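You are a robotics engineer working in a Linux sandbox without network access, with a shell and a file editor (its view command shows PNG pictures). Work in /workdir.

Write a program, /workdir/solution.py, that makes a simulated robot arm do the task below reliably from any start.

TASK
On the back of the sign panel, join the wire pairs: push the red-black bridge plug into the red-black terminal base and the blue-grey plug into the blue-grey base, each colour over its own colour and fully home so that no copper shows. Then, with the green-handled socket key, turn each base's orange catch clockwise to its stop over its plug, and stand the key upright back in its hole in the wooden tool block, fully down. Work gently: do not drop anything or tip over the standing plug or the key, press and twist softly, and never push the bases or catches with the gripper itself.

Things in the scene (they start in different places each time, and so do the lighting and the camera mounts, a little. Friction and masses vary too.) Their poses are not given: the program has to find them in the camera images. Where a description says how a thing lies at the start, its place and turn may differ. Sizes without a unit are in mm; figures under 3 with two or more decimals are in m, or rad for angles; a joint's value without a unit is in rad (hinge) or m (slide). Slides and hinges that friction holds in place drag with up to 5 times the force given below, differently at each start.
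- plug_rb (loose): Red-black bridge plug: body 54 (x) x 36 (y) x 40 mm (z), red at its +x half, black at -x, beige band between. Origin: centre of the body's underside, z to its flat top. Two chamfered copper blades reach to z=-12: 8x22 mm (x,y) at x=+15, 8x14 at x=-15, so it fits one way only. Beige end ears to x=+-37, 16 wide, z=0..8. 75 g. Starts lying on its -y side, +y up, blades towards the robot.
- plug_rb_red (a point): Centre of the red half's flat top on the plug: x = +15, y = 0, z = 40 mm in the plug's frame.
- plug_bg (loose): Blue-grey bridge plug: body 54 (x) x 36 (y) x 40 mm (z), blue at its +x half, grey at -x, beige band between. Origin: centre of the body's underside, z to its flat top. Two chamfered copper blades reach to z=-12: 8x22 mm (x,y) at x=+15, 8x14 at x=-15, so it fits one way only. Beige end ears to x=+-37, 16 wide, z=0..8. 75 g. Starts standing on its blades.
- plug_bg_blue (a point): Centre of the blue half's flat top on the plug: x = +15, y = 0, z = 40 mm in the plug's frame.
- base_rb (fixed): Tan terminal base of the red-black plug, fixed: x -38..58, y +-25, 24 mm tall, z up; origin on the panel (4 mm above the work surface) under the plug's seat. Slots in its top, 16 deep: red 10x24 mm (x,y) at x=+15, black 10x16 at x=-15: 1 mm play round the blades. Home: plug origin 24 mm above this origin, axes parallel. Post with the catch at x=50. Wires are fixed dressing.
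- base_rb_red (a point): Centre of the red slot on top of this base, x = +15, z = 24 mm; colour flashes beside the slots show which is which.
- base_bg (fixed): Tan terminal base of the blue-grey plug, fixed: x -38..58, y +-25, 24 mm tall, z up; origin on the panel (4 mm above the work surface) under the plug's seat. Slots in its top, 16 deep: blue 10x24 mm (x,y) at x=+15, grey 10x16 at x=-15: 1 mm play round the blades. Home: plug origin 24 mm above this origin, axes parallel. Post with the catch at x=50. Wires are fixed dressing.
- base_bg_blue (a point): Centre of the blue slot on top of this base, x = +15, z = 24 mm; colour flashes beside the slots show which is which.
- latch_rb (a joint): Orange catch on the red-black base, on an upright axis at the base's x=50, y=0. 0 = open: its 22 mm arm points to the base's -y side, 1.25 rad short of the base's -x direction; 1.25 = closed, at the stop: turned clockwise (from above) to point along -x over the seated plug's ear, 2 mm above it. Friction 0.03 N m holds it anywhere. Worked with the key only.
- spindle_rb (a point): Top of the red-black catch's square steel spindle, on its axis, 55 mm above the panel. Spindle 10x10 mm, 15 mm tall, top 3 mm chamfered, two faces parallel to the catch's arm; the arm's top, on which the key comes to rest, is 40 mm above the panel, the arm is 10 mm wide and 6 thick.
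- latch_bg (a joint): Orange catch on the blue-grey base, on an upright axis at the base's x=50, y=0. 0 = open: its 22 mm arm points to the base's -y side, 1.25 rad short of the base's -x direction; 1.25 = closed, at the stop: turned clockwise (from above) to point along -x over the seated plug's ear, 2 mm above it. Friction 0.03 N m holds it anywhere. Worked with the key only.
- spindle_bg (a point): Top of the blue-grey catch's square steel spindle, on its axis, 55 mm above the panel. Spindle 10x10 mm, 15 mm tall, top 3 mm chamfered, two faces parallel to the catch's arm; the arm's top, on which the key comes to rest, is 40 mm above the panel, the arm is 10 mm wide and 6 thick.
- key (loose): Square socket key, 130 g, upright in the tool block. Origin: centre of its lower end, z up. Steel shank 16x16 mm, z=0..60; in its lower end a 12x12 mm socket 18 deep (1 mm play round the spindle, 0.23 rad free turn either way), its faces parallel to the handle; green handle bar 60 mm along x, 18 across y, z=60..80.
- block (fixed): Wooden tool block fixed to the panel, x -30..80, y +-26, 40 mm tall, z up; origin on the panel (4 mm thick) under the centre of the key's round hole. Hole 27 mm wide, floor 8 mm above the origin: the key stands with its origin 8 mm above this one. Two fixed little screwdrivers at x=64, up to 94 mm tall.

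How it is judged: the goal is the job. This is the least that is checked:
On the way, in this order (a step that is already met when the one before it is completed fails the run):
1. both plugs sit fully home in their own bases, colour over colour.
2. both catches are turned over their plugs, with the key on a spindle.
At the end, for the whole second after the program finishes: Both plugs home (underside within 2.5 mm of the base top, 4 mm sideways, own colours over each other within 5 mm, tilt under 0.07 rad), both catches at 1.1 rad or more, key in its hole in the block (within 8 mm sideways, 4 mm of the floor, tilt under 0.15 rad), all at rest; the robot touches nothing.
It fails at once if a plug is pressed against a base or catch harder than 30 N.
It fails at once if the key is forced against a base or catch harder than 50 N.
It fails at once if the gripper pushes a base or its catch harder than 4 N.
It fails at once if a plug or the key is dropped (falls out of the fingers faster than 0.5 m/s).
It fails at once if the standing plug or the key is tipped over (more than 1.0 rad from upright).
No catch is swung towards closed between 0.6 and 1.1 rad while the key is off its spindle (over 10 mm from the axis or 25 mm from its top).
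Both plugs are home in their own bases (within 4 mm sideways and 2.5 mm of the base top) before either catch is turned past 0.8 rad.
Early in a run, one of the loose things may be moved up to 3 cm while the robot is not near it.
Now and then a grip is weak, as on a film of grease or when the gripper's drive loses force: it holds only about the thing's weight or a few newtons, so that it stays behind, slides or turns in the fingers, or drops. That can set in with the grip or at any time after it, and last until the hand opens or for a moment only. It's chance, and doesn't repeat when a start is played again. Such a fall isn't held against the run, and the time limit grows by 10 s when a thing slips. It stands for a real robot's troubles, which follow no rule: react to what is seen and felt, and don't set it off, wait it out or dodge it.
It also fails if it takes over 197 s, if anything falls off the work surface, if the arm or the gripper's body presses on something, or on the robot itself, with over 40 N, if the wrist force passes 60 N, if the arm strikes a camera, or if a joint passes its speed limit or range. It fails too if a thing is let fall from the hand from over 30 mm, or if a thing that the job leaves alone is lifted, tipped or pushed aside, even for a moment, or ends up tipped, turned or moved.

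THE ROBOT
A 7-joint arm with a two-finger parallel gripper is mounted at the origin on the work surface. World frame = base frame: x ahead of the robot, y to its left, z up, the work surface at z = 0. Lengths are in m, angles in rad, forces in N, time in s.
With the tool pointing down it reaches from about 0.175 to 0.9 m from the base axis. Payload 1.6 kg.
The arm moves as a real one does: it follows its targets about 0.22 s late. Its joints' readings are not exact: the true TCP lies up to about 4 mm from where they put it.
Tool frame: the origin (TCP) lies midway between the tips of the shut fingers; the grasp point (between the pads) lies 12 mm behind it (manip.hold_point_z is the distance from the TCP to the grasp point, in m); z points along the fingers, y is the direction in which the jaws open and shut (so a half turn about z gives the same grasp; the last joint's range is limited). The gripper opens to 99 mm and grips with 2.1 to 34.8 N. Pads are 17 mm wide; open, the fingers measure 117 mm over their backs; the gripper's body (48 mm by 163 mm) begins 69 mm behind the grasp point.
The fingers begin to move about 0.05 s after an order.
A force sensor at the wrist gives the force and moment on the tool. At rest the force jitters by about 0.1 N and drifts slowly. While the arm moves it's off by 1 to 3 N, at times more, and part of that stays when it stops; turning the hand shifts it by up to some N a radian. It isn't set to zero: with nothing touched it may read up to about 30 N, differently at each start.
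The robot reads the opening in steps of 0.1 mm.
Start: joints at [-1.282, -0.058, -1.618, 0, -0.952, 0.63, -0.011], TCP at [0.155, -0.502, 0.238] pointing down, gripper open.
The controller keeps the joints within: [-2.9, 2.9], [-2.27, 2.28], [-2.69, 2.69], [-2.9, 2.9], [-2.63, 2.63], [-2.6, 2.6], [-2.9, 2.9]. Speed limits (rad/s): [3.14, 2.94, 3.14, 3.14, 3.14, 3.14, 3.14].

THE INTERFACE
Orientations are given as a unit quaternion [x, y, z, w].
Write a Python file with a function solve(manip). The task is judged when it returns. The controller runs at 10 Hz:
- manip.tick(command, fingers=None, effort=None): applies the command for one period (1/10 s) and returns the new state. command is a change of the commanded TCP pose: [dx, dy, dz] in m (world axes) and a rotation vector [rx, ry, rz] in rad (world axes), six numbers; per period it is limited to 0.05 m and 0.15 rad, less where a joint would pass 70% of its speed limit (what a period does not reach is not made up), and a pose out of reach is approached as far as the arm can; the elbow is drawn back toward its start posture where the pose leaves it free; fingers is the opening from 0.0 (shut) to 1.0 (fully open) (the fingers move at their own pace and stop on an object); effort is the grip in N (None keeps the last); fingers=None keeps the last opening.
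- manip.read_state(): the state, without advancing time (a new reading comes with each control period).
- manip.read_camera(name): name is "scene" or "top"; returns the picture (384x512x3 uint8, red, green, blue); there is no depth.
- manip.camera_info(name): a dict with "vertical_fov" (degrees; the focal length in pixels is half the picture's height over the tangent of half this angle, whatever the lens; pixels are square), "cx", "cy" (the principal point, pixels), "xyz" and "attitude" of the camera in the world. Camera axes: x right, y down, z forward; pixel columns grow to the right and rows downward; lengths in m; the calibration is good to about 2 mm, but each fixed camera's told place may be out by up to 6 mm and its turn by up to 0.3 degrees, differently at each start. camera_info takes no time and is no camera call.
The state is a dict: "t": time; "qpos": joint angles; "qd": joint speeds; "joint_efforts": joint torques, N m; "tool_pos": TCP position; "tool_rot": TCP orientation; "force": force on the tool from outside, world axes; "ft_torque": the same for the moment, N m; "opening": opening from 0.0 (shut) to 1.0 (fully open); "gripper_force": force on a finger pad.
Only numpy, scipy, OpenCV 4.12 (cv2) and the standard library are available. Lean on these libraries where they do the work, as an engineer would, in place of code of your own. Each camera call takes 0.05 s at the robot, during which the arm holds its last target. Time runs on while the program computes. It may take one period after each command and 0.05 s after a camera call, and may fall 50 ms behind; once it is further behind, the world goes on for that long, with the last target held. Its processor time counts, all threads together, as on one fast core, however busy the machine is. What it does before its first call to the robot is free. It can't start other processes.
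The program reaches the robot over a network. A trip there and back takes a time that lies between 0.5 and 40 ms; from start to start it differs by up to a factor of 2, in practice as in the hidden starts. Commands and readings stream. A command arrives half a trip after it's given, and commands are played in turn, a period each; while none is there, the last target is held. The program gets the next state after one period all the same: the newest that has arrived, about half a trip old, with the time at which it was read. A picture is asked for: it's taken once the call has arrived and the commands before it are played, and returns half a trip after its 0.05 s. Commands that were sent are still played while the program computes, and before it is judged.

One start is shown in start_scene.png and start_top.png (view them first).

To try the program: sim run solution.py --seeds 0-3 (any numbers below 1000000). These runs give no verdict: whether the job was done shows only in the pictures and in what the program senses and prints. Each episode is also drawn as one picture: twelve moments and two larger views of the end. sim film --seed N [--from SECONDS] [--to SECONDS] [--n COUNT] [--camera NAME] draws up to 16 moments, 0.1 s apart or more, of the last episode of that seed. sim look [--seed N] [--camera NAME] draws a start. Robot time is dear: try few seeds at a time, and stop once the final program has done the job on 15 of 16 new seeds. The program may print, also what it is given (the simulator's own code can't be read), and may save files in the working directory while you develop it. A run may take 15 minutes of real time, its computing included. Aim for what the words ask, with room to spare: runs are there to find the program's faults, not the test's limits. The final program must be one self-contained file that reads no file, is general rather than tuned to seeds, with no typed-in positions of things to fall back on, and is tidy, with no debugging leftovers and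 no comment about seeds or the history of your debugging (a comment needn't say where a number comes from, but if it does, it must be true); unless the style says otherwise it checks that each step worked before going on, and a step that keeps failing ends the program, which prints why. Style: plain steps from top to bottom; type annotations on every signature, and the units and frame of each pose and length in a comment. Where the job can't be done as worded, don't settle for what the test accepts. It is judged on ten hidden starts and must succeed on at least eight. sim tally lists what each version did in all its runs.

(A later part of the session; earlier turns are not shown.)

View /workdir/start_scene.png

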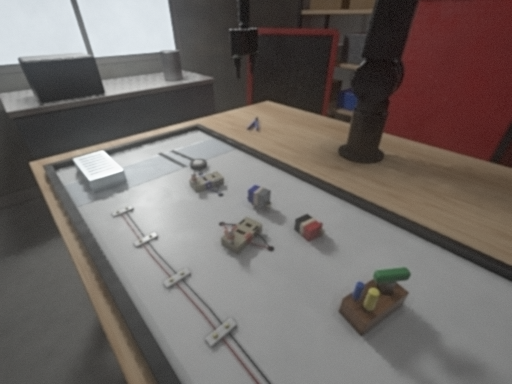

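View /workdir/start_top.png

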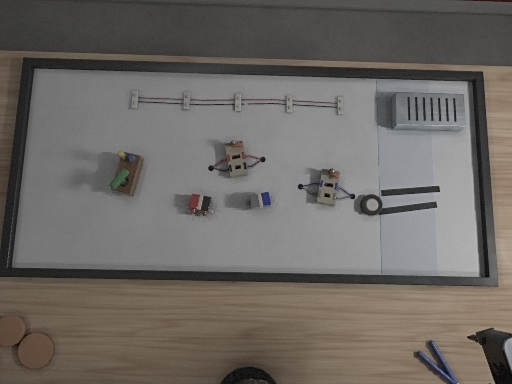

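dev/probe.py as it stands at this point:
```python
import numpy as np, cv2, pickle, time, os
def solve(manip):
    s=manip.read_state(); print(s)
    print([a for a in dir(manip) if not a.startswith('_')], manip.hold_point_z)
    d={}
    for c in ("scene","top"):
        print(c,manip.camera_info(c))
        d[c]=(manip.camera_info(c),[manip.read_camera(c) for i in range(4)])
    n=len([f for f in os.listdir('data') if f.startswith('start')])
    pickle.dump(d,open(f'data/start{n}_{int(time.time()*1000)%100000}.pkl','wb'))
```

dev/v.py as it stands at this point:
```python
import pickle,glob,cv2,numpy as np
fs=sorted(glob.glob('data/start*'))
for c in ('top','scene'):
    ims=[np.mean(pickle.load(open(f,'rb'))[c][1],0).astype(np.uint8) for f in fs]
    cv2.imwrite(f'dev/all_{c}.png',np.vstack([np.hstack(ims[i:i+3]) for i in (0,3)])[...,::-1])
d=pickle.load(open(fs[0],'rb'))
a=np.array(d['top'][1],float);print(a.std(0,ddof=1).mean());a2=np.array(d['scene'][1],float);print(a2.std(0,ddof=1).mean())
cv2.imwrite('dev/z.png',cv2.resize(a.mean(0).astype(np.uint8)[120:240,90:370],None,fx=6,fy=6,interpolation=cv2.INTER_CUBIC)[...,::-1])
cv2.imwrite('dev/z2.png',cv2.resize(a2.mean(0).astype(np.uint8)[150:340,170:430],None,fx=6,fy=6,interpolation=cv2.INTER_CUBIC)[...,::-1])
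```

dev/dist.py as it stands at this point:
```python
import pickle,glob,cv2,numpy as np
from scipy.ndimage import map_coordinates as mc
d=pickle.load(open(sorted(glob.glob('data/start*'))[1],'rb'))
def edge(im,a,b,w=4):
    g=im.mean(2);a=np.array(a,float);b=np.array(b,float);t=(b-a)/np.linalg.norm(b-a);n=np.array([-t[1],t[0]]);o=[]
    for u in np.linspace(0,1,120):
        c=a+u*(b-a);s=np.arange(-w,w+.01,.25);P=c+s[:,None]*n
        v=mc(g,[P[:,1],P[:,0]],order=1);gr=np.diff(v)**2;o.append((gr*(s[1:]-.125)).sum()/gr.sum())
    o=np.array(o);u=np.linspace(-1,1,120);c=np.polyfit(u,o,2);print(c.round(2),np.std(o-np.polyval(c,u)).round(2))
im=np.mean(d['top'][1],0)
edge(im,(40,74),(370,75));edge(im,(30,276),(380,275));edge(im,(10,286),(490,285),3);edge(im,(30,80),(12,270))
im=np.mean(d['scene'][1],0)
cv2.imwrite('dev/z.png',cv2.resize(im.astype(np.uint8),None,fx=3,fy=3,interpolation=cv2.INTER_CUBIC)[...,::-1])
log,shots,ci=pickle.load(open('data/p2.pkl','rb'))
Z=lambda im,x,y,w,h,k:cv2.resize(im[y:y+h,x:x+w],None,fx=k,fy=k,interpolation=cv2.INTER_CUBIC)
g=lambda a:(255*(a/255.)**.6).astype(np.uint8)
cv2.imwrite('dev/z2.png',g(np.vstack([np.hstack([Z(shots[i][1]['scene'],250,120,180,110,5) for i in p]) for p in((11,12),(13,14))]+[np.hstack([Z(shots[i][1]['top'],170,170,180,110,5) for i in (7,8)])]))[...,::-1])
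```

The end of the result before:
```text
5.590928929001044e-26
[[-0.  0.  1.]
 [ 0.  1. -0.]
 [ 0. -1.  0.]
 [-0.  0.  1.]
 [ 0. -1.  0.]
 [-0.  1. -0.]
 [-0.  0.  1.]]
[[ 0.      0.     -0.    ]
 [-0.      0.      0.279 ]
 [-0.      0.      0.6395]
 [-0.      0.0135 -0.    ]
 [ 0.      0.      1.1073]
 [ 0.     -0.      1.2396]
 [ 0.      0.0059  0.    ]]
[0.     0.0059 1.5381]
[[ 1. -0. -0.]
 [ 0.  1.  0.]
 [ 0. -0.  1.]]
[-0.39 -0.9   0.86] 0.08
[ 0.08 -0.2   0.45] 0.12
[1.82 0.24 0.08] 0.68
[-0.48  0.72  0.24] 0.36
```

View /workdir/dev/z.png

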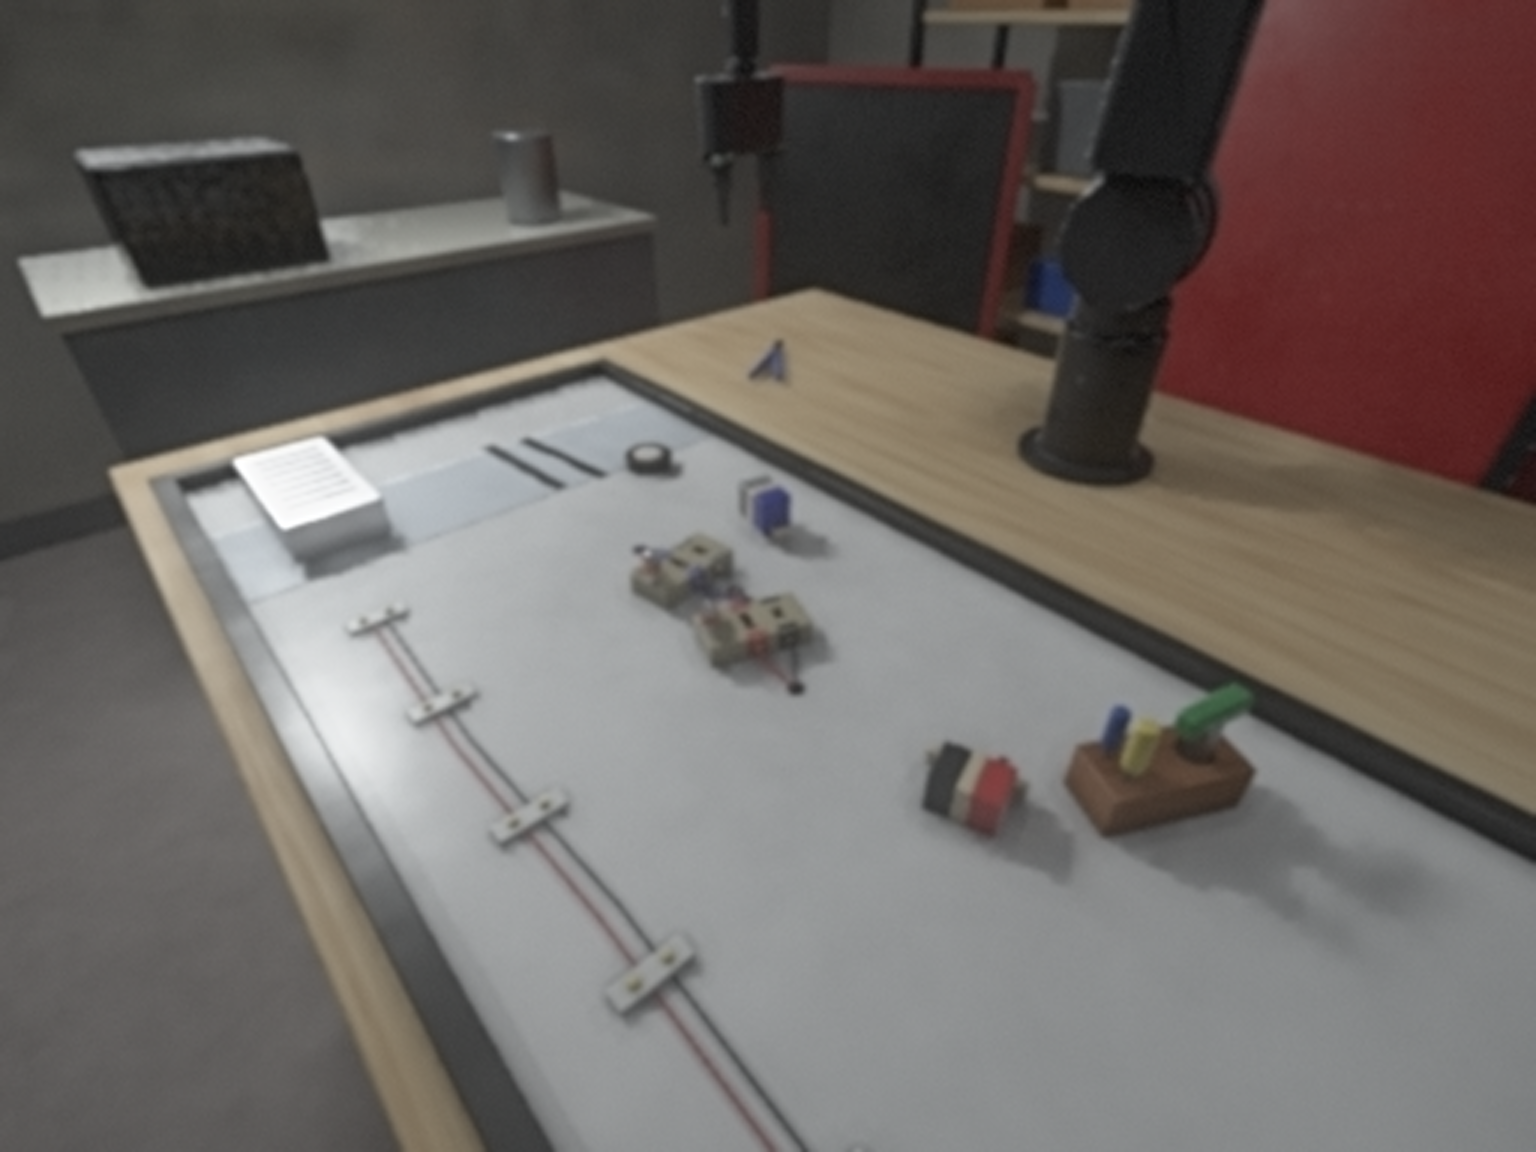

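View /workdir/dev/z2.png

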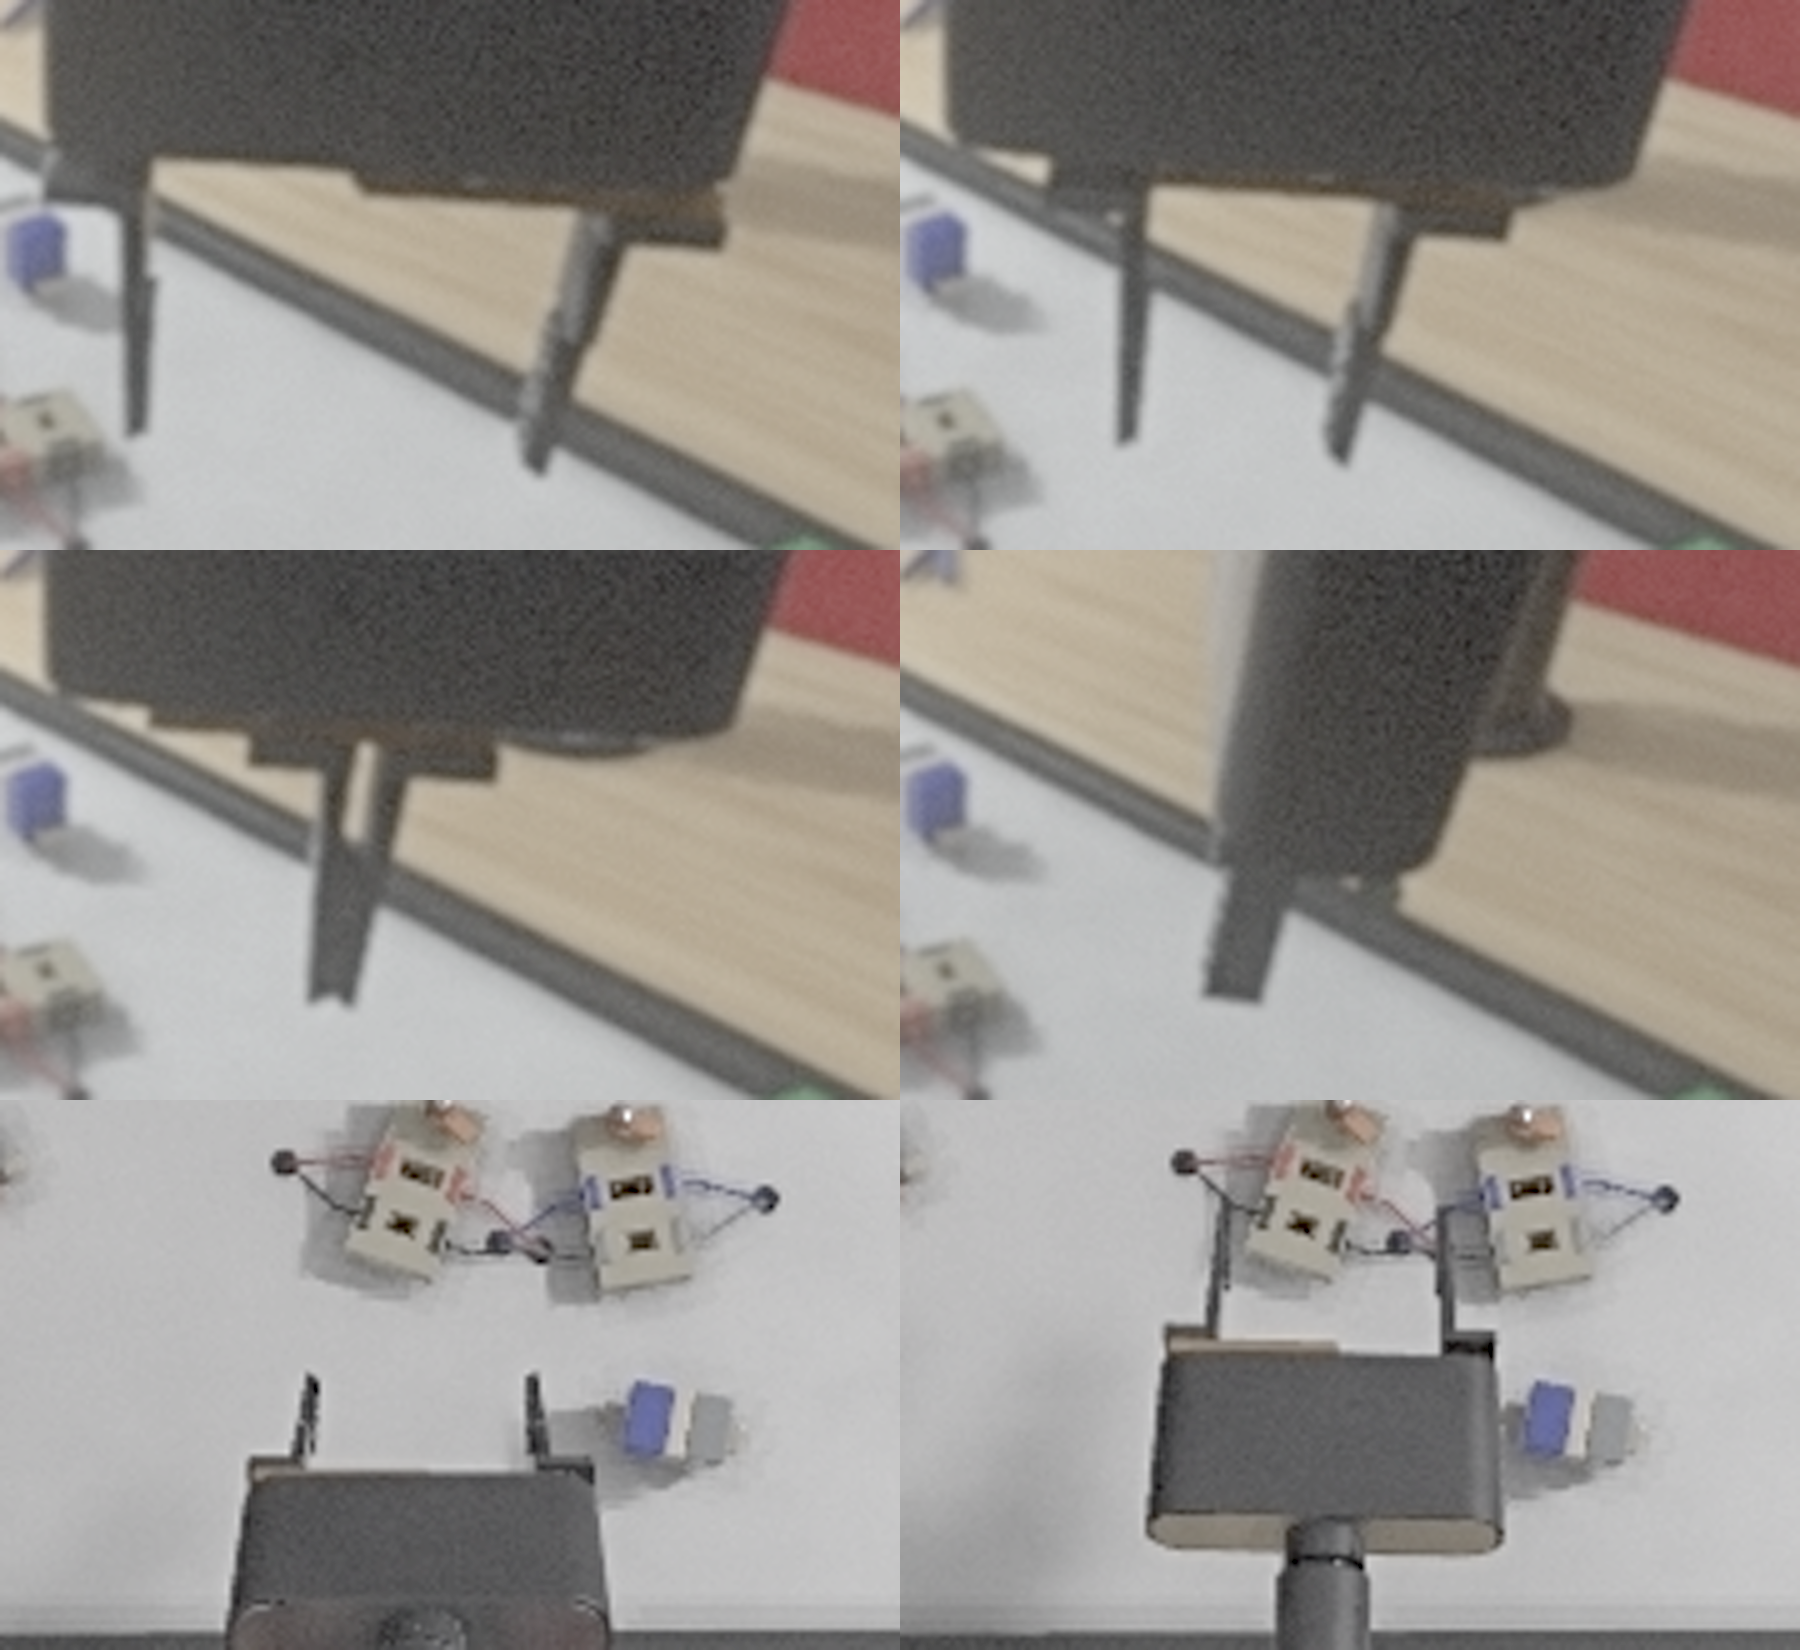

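```bash
cd /workdir; cat > dev/dist.py <<'E'
import pickle,glob,cv2,numpy as np
from scipy.ndimage import map_coordinates as mc
from scipy.spatial.transform import Rotation as R
from scipy.optimize import minimize_scalar
def K(ci): f=192/np.tan(np.radians(ci['vertical_fov'])/2); return f,np.array([ci['cx'],ci['cy']])
def edge(g,a,b,w=3):
  a=np.array(a,float);b=np.array(b,float);t=(b-a)/np.linalg.norm(b-a);n=np.array([-t[1],t[0]]);u=np.linspace(0,1,150);off=u*0
  for it in range(3):
    s=np.arange(-w,w+.01,.25);c=a+u[:,None]*(b-a)+off[:,None]*n;P=c[:,None]+s[:,None]*n
    v=mc(g,[P[...,1],P[...,0]],order=3);gr=np.diff(v)**4;o=off+(gr*(s[1:]-.125)).sum(1)/gr.sum(1)
    k=np.ones(150,bool)
    for j in range(4):
        pf=np.polyfit(u[k],o[k],2);r=o-np.polyval(pf,u);k=abs(r)<max(2.5*r[k].std(),.1)
    off=np.polyval(pf,u)
  return (a+u[:,None]*(b-a)+o[:,None]*n)[k],r[k].std()
for cam in('top','scene'):
  for f in sorted(glob.glob('data/start*')):
    ci,ims=pickle.load(open(f,'rb'))[cam];g=np.mean(ims,0).mean(2);F,c=K(ci)
    ls=cv2.HoughLinesP(cv2.Canny(g.astype(np.uint8),40,100),1,np.pi/720,100,minLineLength=200,maxLineGap=20)
    out=[]
    for l in ls[:,0]:
        P,sd=edge(g,l[:2],l[2:],2.5)
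        if sd>.15 or len(P)<120: continue
        def cost(k):
            x=(P-c)/F;y=x.copy()
            for i in range(8): y=x/(1+k*(y**2).sum(1))[:,None]
            y=y-y.mean(0);s=np.linalg.svd(y)[1];return (s[1]/s[0])**2
        x=(P-c)/F;m=x.mean(0);n=np.linalg.svd(x-m)[2][1];dist=abs(m@n)
        if dist>.15: out.append((round(minimize_scalar(cost,bounds=(-.2,.2)).x,3).item(),round(dist,2).item(),int(np.hypot(*(l[:2]-l[2:])))))
    print(cam,out)
E
python3 dev/dist.py
```

```text
top [(-0.01, 0.28, 261), (0.003, 0.53, 224), (0.002, 0.52, 206), (-0.001, 0.5, 229)]
top [(-0.007, 0.19, 357), (0.01, 0.29, 350), (-0.012, 0.26, 328), (0.008, 0.28, 344), (0.002, 0.54, 212), (-0.003, 0.28, 210), (-0.095, 0.18, 274), (-0.005, 0.52, 226)]
top [(-0.0, 0.29, 511), (0.012, 0.52, 223)]
top [(0.011, 0.28, 383), (-0.039, 0.26, 214), (0.002, 0.53, 200), (0.003, 0.53, 219)]
top [(-0.002, 0.18, 338), (0.001, 0.31, 506), (-0.006, 0.5, 226)]
top [(0.005, 0.28, 411), (0.002, 0.27, 455), (0.003, 0.5, 210)]
top [(-0.054, 0.24, 270), (0.001, 0.53, 228)]
top [(0.008, 0.28, 225), (0.002, 0.5, 227)]
scene [(0.003, 0.71, 255), (-0.0, 0.65, 264), (0.011, 0.35, 254), (0.003, 0.46, 207), (0.003, 0.46, 204)]
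scene [(-0.0, 0.17, 353), (0.001, 0.35, 238)]
scene [(0.004, 0.16, 338), (0.004, 0.56, 254), (-0.001, 0.32, 236)]
scene [(-0.003, 0.6, 262), (0.008, 0.33, 241), (-0.006, 0.45, 203), (-0.002, 0.6, 246)]
scene [(0.005, 0.17, 345), (-0.0, 0.47, 207), (0.002, 0.34, 236), (-0.003, 0.46, 205)]
scene [(0.002, 0.62, 254), (-0.005, 0.44, 205), (0.001, 0.33, 242)]
scene [(-0.004, 0.16, 348), (0.008, 0.68, 255), (-0.013, 0.47, 245), (0.011, 0.76, 243), (0.004, 0.36, 244), (0.008, 0.68, 247)]
scene [(0.002, 0.17, 331), (0.013, 0.61, 255), (-0.002, 0.33, 247)]
```

```bash
cd /workdir; sed -i 's/range(4)/range(2)/; /print/d' dev/probe.py; sim run dev/probe.py --seeds 8-23 | tail -1; cat > dev/v.py <<'E'
import pickle,glob,cv2,numpy as np
fs=sorted(glob.glob('data/start*'))
ims=[np.mean(pickle.load(open(f,'rb'))['top'][1],0).astype(np.uint8)[60:290] for f in fs]
cv2.imwrite(f'dev/all_top.png',np.vstack([np.hstack(ims[i:i+4]) for i in range(0,24,4)])[...,::-1])
print(fs)
E
python3 dev/v.py
```

View /workdir/dev/all_top.png

```text
16 run
['data/start0_41948.pkl', 'data/start10_38359.pkl', 'data/start11_38601.pkl', 'data/start12_40807.pkl', 'data/start13_40979.pkl', 'data/start14_41032.pkl', 'data/start15_41584.pkl', 'data/start16_43426.pkl', 'data/start17_43595.pkl', 'data/start18_43613.pkl', 'data/start19_44522.pkl', 'data/start1_41961.pkl', 'data/start20_46019.pkl', 'data/start21_46444.pkl', 'data/start22_46622.pkl', 'data/start23_47026.pkl', 'data/start2_60252.pkl', 'data/start3_60608.pkl', 'data/start4_60820.pkl', 'data/start5_61076.pkl', 'data/start6_63982.pkl', 'data/start7_64404.pkl', 'data/start8_38325.pkl', 'data/start9_38350.pkl']
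```

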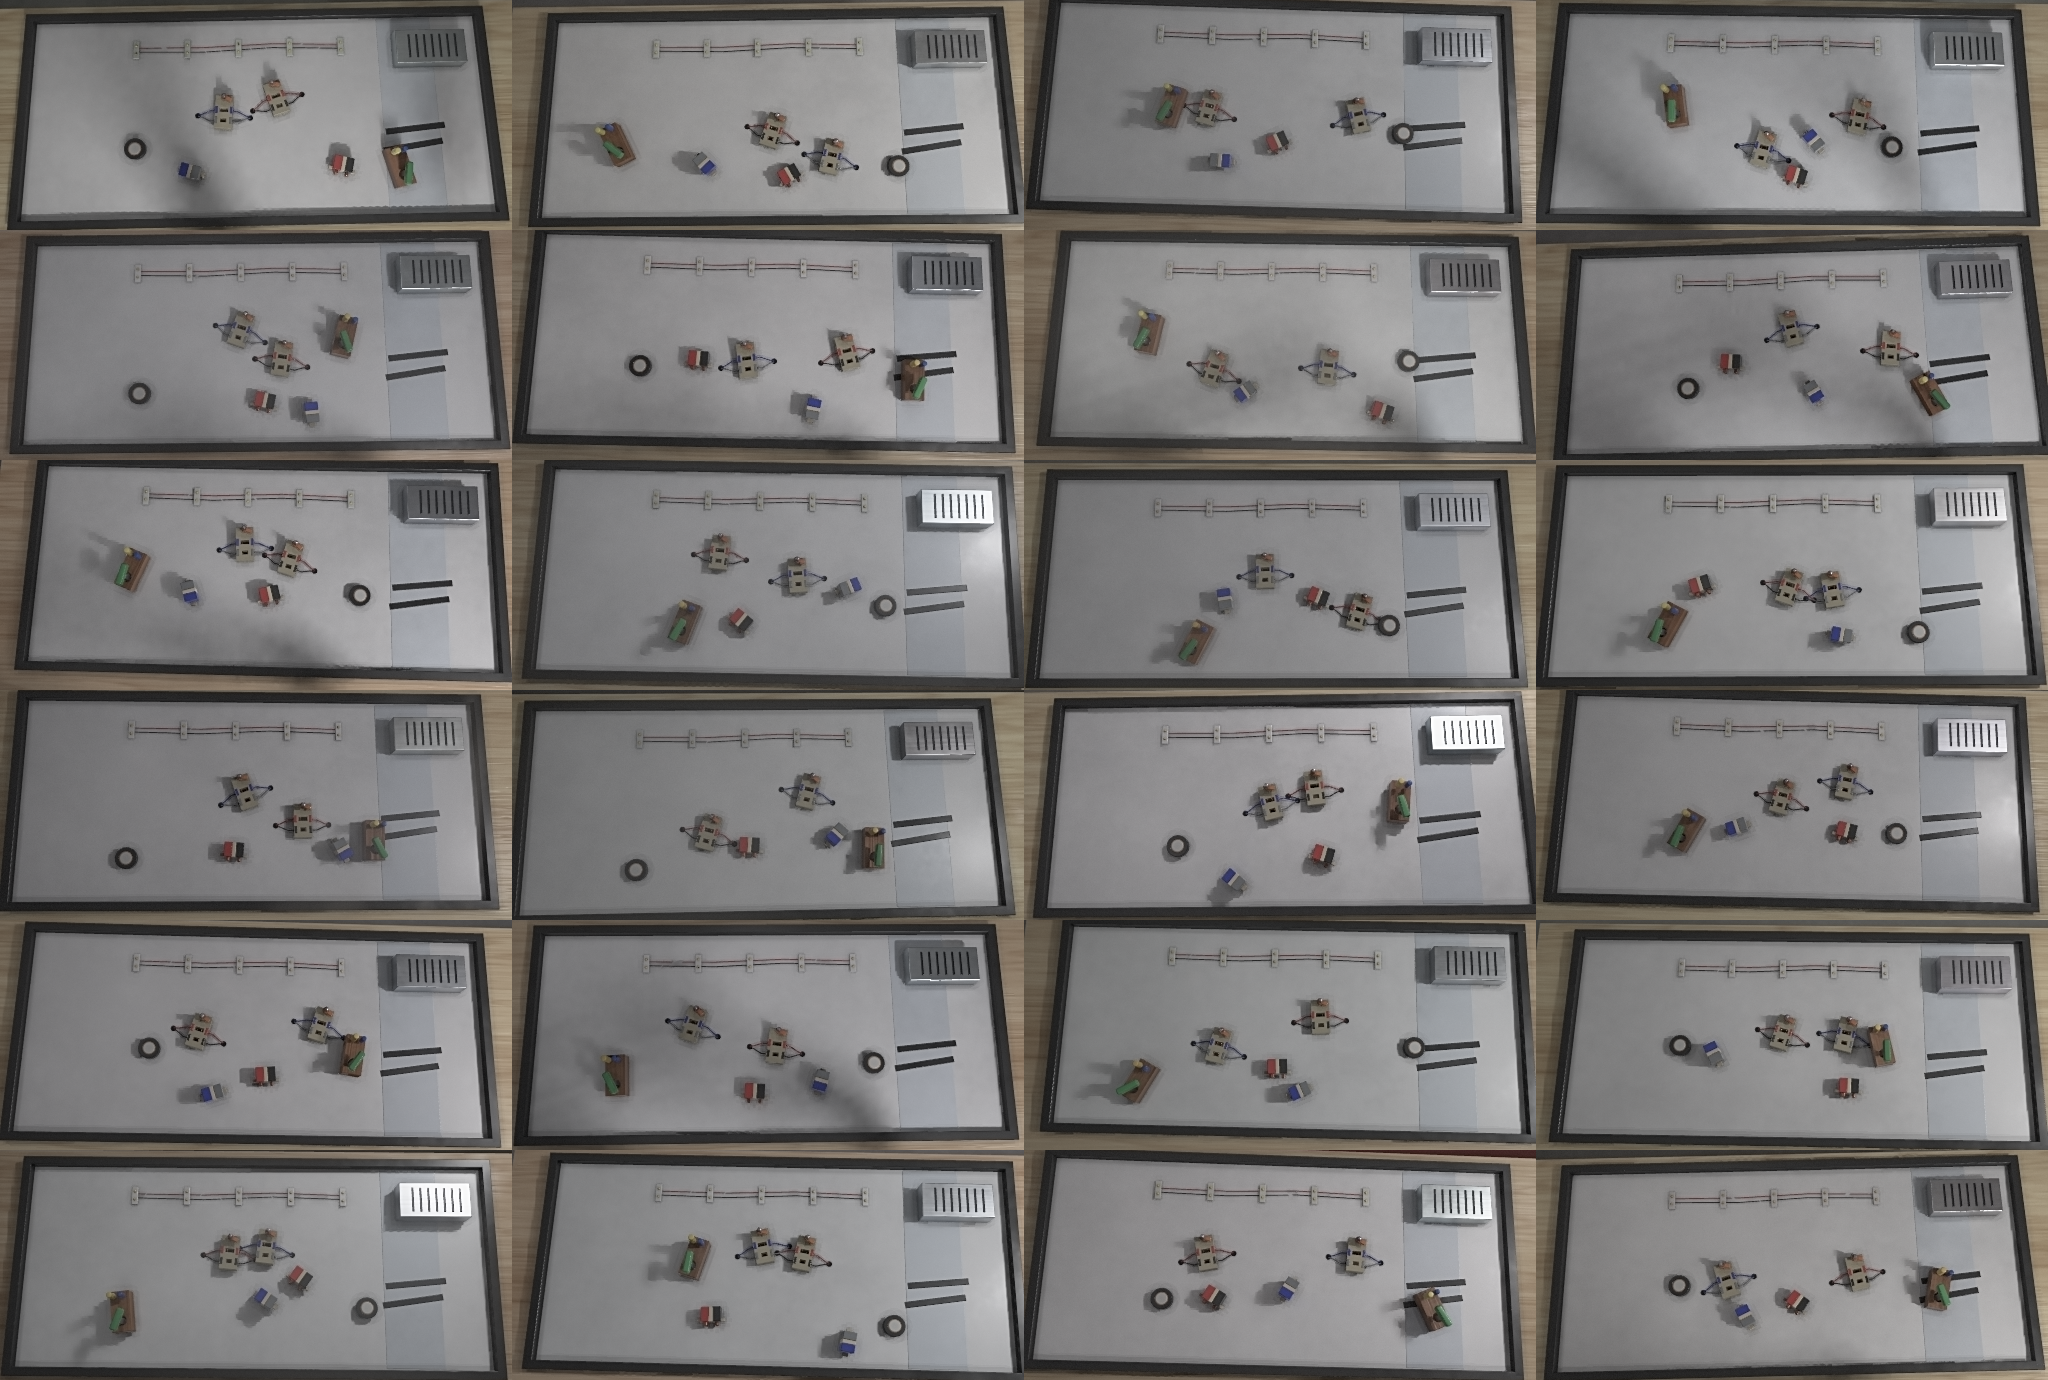

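```bash
cd /workdir; cat > dev/vis.py <<'E'
from __future__ import annotations
import cv2, numpy as np
from dataclasses import dataclass
from itertools import product
from scipy.spatial.transform import Rotation
cv2.setNumThreads(1)
Array=np.ndarray
PANEL_Z=0.004
def pose(xyz=(0,0,0),yaw=0.,roll=0.):
    m=np.eye(4); m[:3,:3]=Rotation.from_euler("ZX",[yaw,roll]).as_matrix(); m[:3,3]=xyz; return m
def apply(m,p): return np.asarray(p)@m[:3,:3].T+m[:3,3]
COLOURS=dict(red=(.85,.3,.3),black=(.25,.25,.25),blue=(.27,.3,.75),grey=(.6,.62,.65),beige=(.98,.94,.85),copper=(.7,.45,.3),
 tan=(.8,.76,.63),slot=(.15,.12,.1),orange=(.95,.6,.42),steel=(.6,.6,.6),green=(.3,.55,.33),wood=(.55,.38,.28),yellow=(.85,.78,.4),finger=(.2,.2,.2))
def box(colour,x,y,z,frame=np.eye(4)): return colour,apply(frame,np.array(list(product(x,y,z)))/1000)
def plug_shape(plus,minus):
    return [box(plus,(6,27),(-18,18),(0,40)),box('beige',(-6,6),(-18,18),(0,40)),box(minus,(-27,-6),(-18,18),(0,40)),
      box('beige',(27,37),(-8,8),(0,8)),box('beige',(-37,-27),(-8,8),(0,8)),box('copper',(11,19),(-11,11),(-12,0)),box('copper',(-19,-11),(-7,7),(-12,0))]
def base_shape(plus,minus,catch=0.):
    c=pose((.05,0,0),1.25-catch)
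    return [box('tan',(-38,58),(-25,25),(0,24)),box('slot',(10,20),(-12,12),(24,24)),box('slot',(-20,-10),(-8,8),(24,24)),
      *[box(k,x,y,(24,24)) for k,x in((plus,(6,24)),(minus,(-24,-6))) for y in((-25,-18),(18,25))],
      box('orange',(-22,5),(-5,5),(34,40),c),box('steel',(-5,5),(-5,5),(40,55),c)]
KEY=[box('steel',(-8,8),(-8,8),(0,60)),box('green',(-30,30),(-9,9),(60,80))]
BLOCK=[box('wood',(-30,80),(-26,26),(0,40)),box('slot',(-11,11),(-11,11),(40,40)),box('yellow',(57,71),(5,19),(40,94)),box('blue',(58,70),(-18,-6),(40,88))]
FACES=np.array([[0,1,3,2],[4,5,7,6],[0,1,5,4],[2,3,7,6],[0,2,6,4],[1,3,7,5]])
class Camera:
    def __init__(s,info,blur):
        s.focal=192/np.tan(np.radians(info['vertical_fov'])/2); s.centre=np.array([info['cx'],info['cy']])
        s.pos=np.array(info['xyz']); s.rot=Rotation.from_quat(info['attitude']).as_matrix(); s.blur=blur
    def project(s,p):
        c=(p-s.pos)@s.rot; return c[...,:2]/c[...,2:]*s.focal+s.centre
    def on_plane(s,px,z):
        d=s.rot@np.r_[(np.asarray(px)-s.centre)/s.focal,1]; return s.pos+d*(z-s.pos[2])/d[2]
def visible_faces(cam,shape,at):
    eye=apply(np.linalg.inv(at),cam.pos)
    C=np.array([c for _,c in shape]); lo,hi=C.min(1),C.max(1)
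    below=hi[:,None]<=lo[None]+1e-9
    behind=(below&(eye>hi)[:,None]).any(2)|(below.transpose(1,0,2)&(eye<lo)[:,None]).any(2)
    behind&=~behind.T
    left=list(range(len(shape))); quads=[];names=[]
    while left:
        i=left.pop(np.argmin(behind[np.ix_(left,left)].sum(0)))
        Q=C[i][FACES]; n=np.cross(Q[:,1]-Q[:,0],Q[:,3]-Q[:,0])*np.array([1,-1,-1,1,1,-1])[:,None]
        for q in Q[((eye-Q[:,0])*n).sum(1)>0]: quads.append(q);names.append(shape[i][0])
    return np.array(quads),names
def paint(cam,quads,win,S):
    lab=np.zeros((win[3]*S,win[2]*S),np.uint8)
    P=np.round(((cam.project(quads)-win[:2]+.5)*S-.5)*16).astype(np.int32)
    for i,p in enumerate(P): cv2.fillConvexPoly(lab,p,i+1,shift=4)
    return lab
def window(cam,pts,margin):
    p=cam.project(pts.reshape(-1,3)); lo=np.clip(np.floor(p.min(0))-margin,0,(504,376)); hi=np.clip(np.ceil(p.max(0))+margin+1,lo+8,(512,384))
    return np.r_[lo,hi-lo].astype(int)
def crop(im,w): return im[w[1]:w[1]+w[3],w[0]:w[0]+w[2]]
def tint(lab,cols,win): return cv2.resize(np.take(np.float32(cols),lab,axis=0),tuple(win[2:]),interpolation=cv2.INTER_AREA)
def nominal(quads,names):
    flat=np.ptp(quads[...,2],axis=1)<.004
    return np.array([(1,1,1)]+[np.array(COLOURS[n])*(1 if f else .7) for n,f in zip(names,flat)])
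OPP=np.array([[.33,.33,.33],[1,-1,0],[.5,.5,-1]],np.float32)
def flatten(im):
    small=cv2.resize(im.astype(np.uint8),None,fx=.25,fy=.25,interpolation=cv2.INTER_AREA)
    bg=cv2.resize(cv2.medianBlur(small,15),im.shape[1::-1]).astype(np.float32)
    return np.float32(im)/np.maximum(bg,30)
def match(cam,flat,shape,at,reach,z):
    quads,names=visible_faces(cam,shape,at); quads=apply(at,quads); w=window(cam,quads,2)
    lab=paint(cam,quads,w,2)
    t=tint(lab,nominal(quads,names),w)@OPP.T; big=window(cam,quads,2+reach)
    m=cv2.dilate((lab[::2,::2]>0).astype(np.uint8),np.ones((5,5)))
    s=cv2.matchTemplate(crop(flat,big)@OPP.T,t,cv2.TM_CCOEFF_NORMED,mask=m)
    _,best,_,loc=cv2.minMaxLoc(np.nan_to_num(s,posinf=0))
    c=quads.reshape(-1,3).mean(0); out=at.copy()
    out[:3,3]+=cam.on_plane(cam.project(c)+big[:2]+loc-w[:2],c[2])-c
    return best,out
def edges(im,blur):
    if blur: im=cv2.GaussianBlur(im,(0,0),blur)
    return (cv2.GaussianBlur(im,(0,0),.6)-cv2.GaussianBlur(im,(0,0),1.8)).reshape(-1,im.shape[2])
def refine(cam,im,shape,place,steps,hidden=None,iters=8,dbg=None):
    x=np.zeros(len(steps)); S=6
    quads,names=visible_faces(cam,shape,place(x)); w=window(cam,apply(place(x),quads),5)
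    patch=crop(im,w); level=np.percentile(patch,75)
    seen=edges(np.float32(patch/level)@OPP.T,0)
    cell=(np.arange(w[3]*S)[:,None]//S*w[2]+np.arange(w[2]*S)//S)*(len(quads)+1)
    free=np.ones(len(seen)) if hidden is None else 1.-crop(hidden,w).ravel()
    prior=(nominal(apply(place(x),quads),names)-1)[1:]@OPP.T
    wt=None
    for it in range(iters):
        lab=paint(cam,apply(place(x),quads),w,S)
        cover=np.bincount((cell+lab).ravel(),minlength=len(seen)*(len(quads)+1)).reshape(w[3],w[2],-1)[...,1:].astype(np.float32)/S**2
        near=cv2.dilate((cover.sum(2)>0).astype(np.uint8),np.ones((5,5))).ravel()*free
        A=edges(cover,cam.blur)
        if wt is None: wt=near
        AW=A.T*wt
        cols=np.linalg.solve(AW@A+.1*np.eye(len(quads)),AW@seen+.1*prior)
        r=seen-A@cols
        wt=near/(1+(r**2).sum(1)/.04**2)
        c=np.vstack([np.zeros(3),cols])
        J=np.stack([edges(tint(paint(cam,apply(place(x+d),quads),w,S),c,w)-tint(paint(cam,apply(place(x-d),quads),w,S),c,w),cam.blur)/2 for d in np.diag(steps)],-1)
        H=np.einsum('nci,ncj->ij',J*wt[:,None,None],J)
        dx=np.linalg.solve(H+1e-3*np.eye(len(x)),np.einsum('nci,nc->i',J*wt[:,None,None],r))
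        x+=np.clip(1.3*dx,-2,2)*steps
        if np.abs(dx).max()<.04: break
    score=1-(near@(r**2).sum(1))/(near@(seen**2).sum(1)+1e-9)
    if dbg is not None: dbg.update(w=w,it=it,cols=cols@np.linalg.inv(OPP.T)+1,names=names,img=tint(lab,c@np.linalg.inv(OPP.T)+1,w)*level,patch=patch)
    return place(x),score
def slide(at): 
    def f(x):
        m=pose(yaw=x[2])@at; m[:3,3]=at[:3,3]+(x[0],x[1],0); return m
    return f
def spots(cam,flat,colour,size,n,z):
    ch=lambda a:(a/(a.sum(-1,keepdims=True)+.1))
    c=np.float32(COLOURS[colour]); d=np.linalg.norm(ch(flat)-ch(c),axis=2)/np.linalg.norm(ch(c)-ch(np.ones(3)))
    s=cv2.blur(np.float32(np.clip(1.3-1.3*d,0,1)),(size,size))
    area=np.zeros(s.shape,np.uint8); cv2.fillConvexPoly(area,cam.project(np.array([(.29,-.55,z),(.72,-.55,z),(.72,.55,z),(.29,.55,z)])).astype(np.int32),1)
    s*=area; out=[]
    for i in range(n):
        _,v,_,loc=cv2.minMaxLoc(s); cv2.circle(s,loc,2*size,0,-1); out.append(cam.on_plane(loc,z))
    return out
def find(cam,im,flat,shape,colour,size,n,rests,dbg=None):
    part=max((c for k,c in shape if k==colour),key=lambda c:np.ptp(c,axis=0).prod()).mean(0)
    tries=[]
    for p in spots(cam,flat,colour,size,n,.045):
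        for z,roll in rests:
            for yaw in np.arange(20)*np.pi/10:
                at=pose((0,0,PANEL_Z+z),yaw,roll); at[:2,3]=p[:2]-apply(at,part)[:2]
                tries.append(match(cam,flat,shape,at,size,0))
    s,at=max(tries,key=lambda t:t[0])
    at,sc=refine(cam,im,shape,slide(at),[.001,.001,.03],iters=12,dbg=dbg)
    return at,s,sc
E
cat > dev/t1.py <<'E'
import sys;sys.path.insert(0,'dev')
from vis import *
import pickle,glob,time
fs=sorted(glob.glob('data/start*'));rows=[];res=[];cols={}
for f in fs:
    d=pickle.load(open(f,'rb'));cam=Camera(d['top'][0],0.3);im=np.float32(np.mean(d['top'][1][:2],0));fl=flatten(im)
    cs=Camera(d['scene'][0],0.9);ims=np.float32(np.mean(d['scene'][1][:2],0))
    row=[];t=time.process_time();o={};txt=''
    for nm,sh,c,sz,n,rest in(('rb',plug_shape('red','black'),'red',6,2,[(.018,np.pi/2)]),('bg',plug_shape('blue','grey'),'blue',6,2,[(.012,0)]),('Brb',base_shape('red','black'),'tan',11,3,[(0,0)]),('Bbg',base_shape('blue','grey'),'tan',11,3,[(0,0)]),('key',KEY,'green',5,1,[(.008,0)]),('blk',BLOCK,'wood',11,2,[(0,0)])):
        g={};at,s,sc=find(cam,im,fl,sh,c,sz,n,rest,g);o[nm]=(at,sh)
        txt+=f' {nm} {s:.2f} {sc:.2f} {g["it"]}|'
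        for k in('patch','img'):
            z=np.zeros((52,52,3));p=g[k][:52,:52];z[:p.shape[0],:p.shape[1]]=p;row.append(z)
    print(f[10:13],txt,round(time.process_time()-t,2));rows.append(np.hstack(row));res.append(o)
pickle.dump(res,open('data/fits.pkl','wb'))
cv2.imwrite('dev/z.png',cv2.resize(np.clip(np.hstack([np.vstack(rows[:12]),np.vstack(rows[12:])])*1.4,0,255).astype(np.uint8),None,fx=1.6,fy=1.6)[...,::-1])
E
OMP_NUM_THREADS=1 python3 dev/t1.py
```

View /workdir/dev/z.png

```text
0_4  rb 0.77 0.71 7| bg 0.74 0.55 4| Brb 0.67 0.59 2| Bbg 0.55 0.54 5| key 0.48 0.14 11| blk 0.61 0.36 5| 1.22
10_  rb 0.76 0.69 11| bg 0.73 0.61 8| Brb 0.57 0.43 7| Bbg 0.53 0.47 4| key 0.21 0.15 11| blk 0.55 0.27 11| 1.23
11_  rb 0.75 0.71 8| bg 0.68 0.58 5| Brb 0.53 0.44 4| Bbg 0.57 0.62 6| key 0.31 0.05 9| blk 0.54 0.10 8| 1.17
12_  rb 0.79 0.65 5| bg 0.72 0.66 6| Brb 0.58 0.65 4| Bbg 0.51 0.59 4| key 0.30 -0.00 2| blk 0.52 0.09 3| 1.13
13_  rb 0.76 0.57 6| bg 0.75 0.60 9| Brb 0.58 0.61 7| Bbg 0.62 0.51 6| key 0.40 0.17 6| blk 0.63 0.44 4| 1.17
14_  rb 0.80 0.71 4| bg 0.71 0.57 11| Brb 0.54 0.58 5| Bbg 0.52 0.62 11| key 0.41 0.13 6| blk 0.49 0.13 11| 1.19
15_  rb 0.86 0.70 4| bg 0.78 0.60 5| Brb 0.63 0.57 3| Bbg 0.60 0.57 7| key 0.32 0.01 11| blk 0.56 0.40 9| 1.15
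16_  rb 0.84 0.78 7| bg 0.73 0.65 6| Brb 0.52 0.60 3| Bbg 0.65 0.60 7| key 0.53 0.31 10| blk 0.56 0.48 11| 1.19
17_  rb 0.80 0.69 5| bg 0.72 0.47 11| Brb 0.61 0.57 4| Bbg 0.57 0.61 6| key 0.29 0.07 11| blk 0.59 0.44 6| 1.21
18_  rb 0.76 0.66 5| bg 0.65 0.68 3| Brb 0.54 0.55 6| Bbg 0.42 0.56 7| key 0.30 -0.04 11| blk 0.57 0.39 4| 1.28
19_  rb 0.72 0.50 11| bg 0.70 0.55 11| Brb 0.57 0.54 6| Bbg 0.62 0.54 5| key 0.34 -0.06 7| blk 0.55 0.36 11| 1.28
1_4  rb 0.81 0.60 3| bg 0.66 0.52 11| Brb 0.52 0.57 5| Bbg 0.51 0.53 11| key 0.27 0.04 11| blk 0.54 0.07 8| 1.92
20_  rb 0.75 0.60 4| bg 0.53 0.41 11| Brb 0.58 0.55 5| Bbg 0.57 0.57 3| key 0.36 0.10 11| blk 0.53 0.07 5| 1.59
21_  rb 0.74 0.51 7| bg 0.65 0.55 11| Brb 0.52 0.51 5| Bbg 0.55 0.49 4| key 0.47 0.29 11| blk 0.60 0.42 5| 1.76
22_  rb 0.79 0.67 4| bg 0.77 0.60 7| Brb 0.44 0.56 8| Bbg 0.50 0.57 5| key 0.28 -0.05 7| blk 0.51 0.06 11| 1.32
23_  rb 0.73 0.62 8| bg 0.74 0.70 11| Brb 0.54 0.53 6| Bbg 0.49 0.55 11| key 0.29 -0.09 11| blk 0.54 0.48 10| 1.33
2_6  rb 0.76 0.50 10| bg 0.72 0.46 11| Brb 0.56 0.50 4| Bbg 0.49 0.49 7| key 0.39 0.09 11| blk 0.57 0.29 11| 1.26
3_6  rb 0.84 0.78 8| bg 0.73 0.65 5| Brb 0.56 0.53 5| Bbg 0.69 0.54 4| key 0.36 0.24 11| blk 0.65 0.51 4| 1.19
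4_6  rb 0.73 0.55 6| bg 0.74 0.48 6| Brb 0.61 0.59 5| Bbg 0.47 0.60 5| key 0.26 -0.05 11| blk 0.52 0.33 7| 1.19
5_6  rb 0.73 0.59 5| bg 0.71 0.46 11| Brb 0.52 0.40 4| Bbg 0.41 0.41 4| key 0.55 0.30 3| blk 0.54 0.42 7| 1.15
6_6  rb 0.78 0.71 5| bg 0.71 0.65 4| Brb 0.51 0.52 6| Bbg 0.48 0.53 6| key 0.24 -0.05 11| blk 0.47 0.05 7| 1.18
7_6  rb 0.72 0.43 11| bg 0.67 0.59 11| Brb 0.50 0.56 7| Bbg 0.53 0.56 5| key 0.16 -0.02 11| blk 0.54 0.33 4| 1.17
8_3  rb 0.72 0.58 9| bg 0.71 0.61 10| Brb 0.56 0.61 8| Bbg 0.52 0.55 8| key 0.52 0.15 11| blk 0.52 0.06 6| 1.66
9_3  rb 0.73 0.54 3| bg 0.75 0.65 10| Brb 0.51 0.64 9| Bbg 0.54 0.63 4| key 0.37 0.03 11| blk 0.41 0.02 8| 1.25
```

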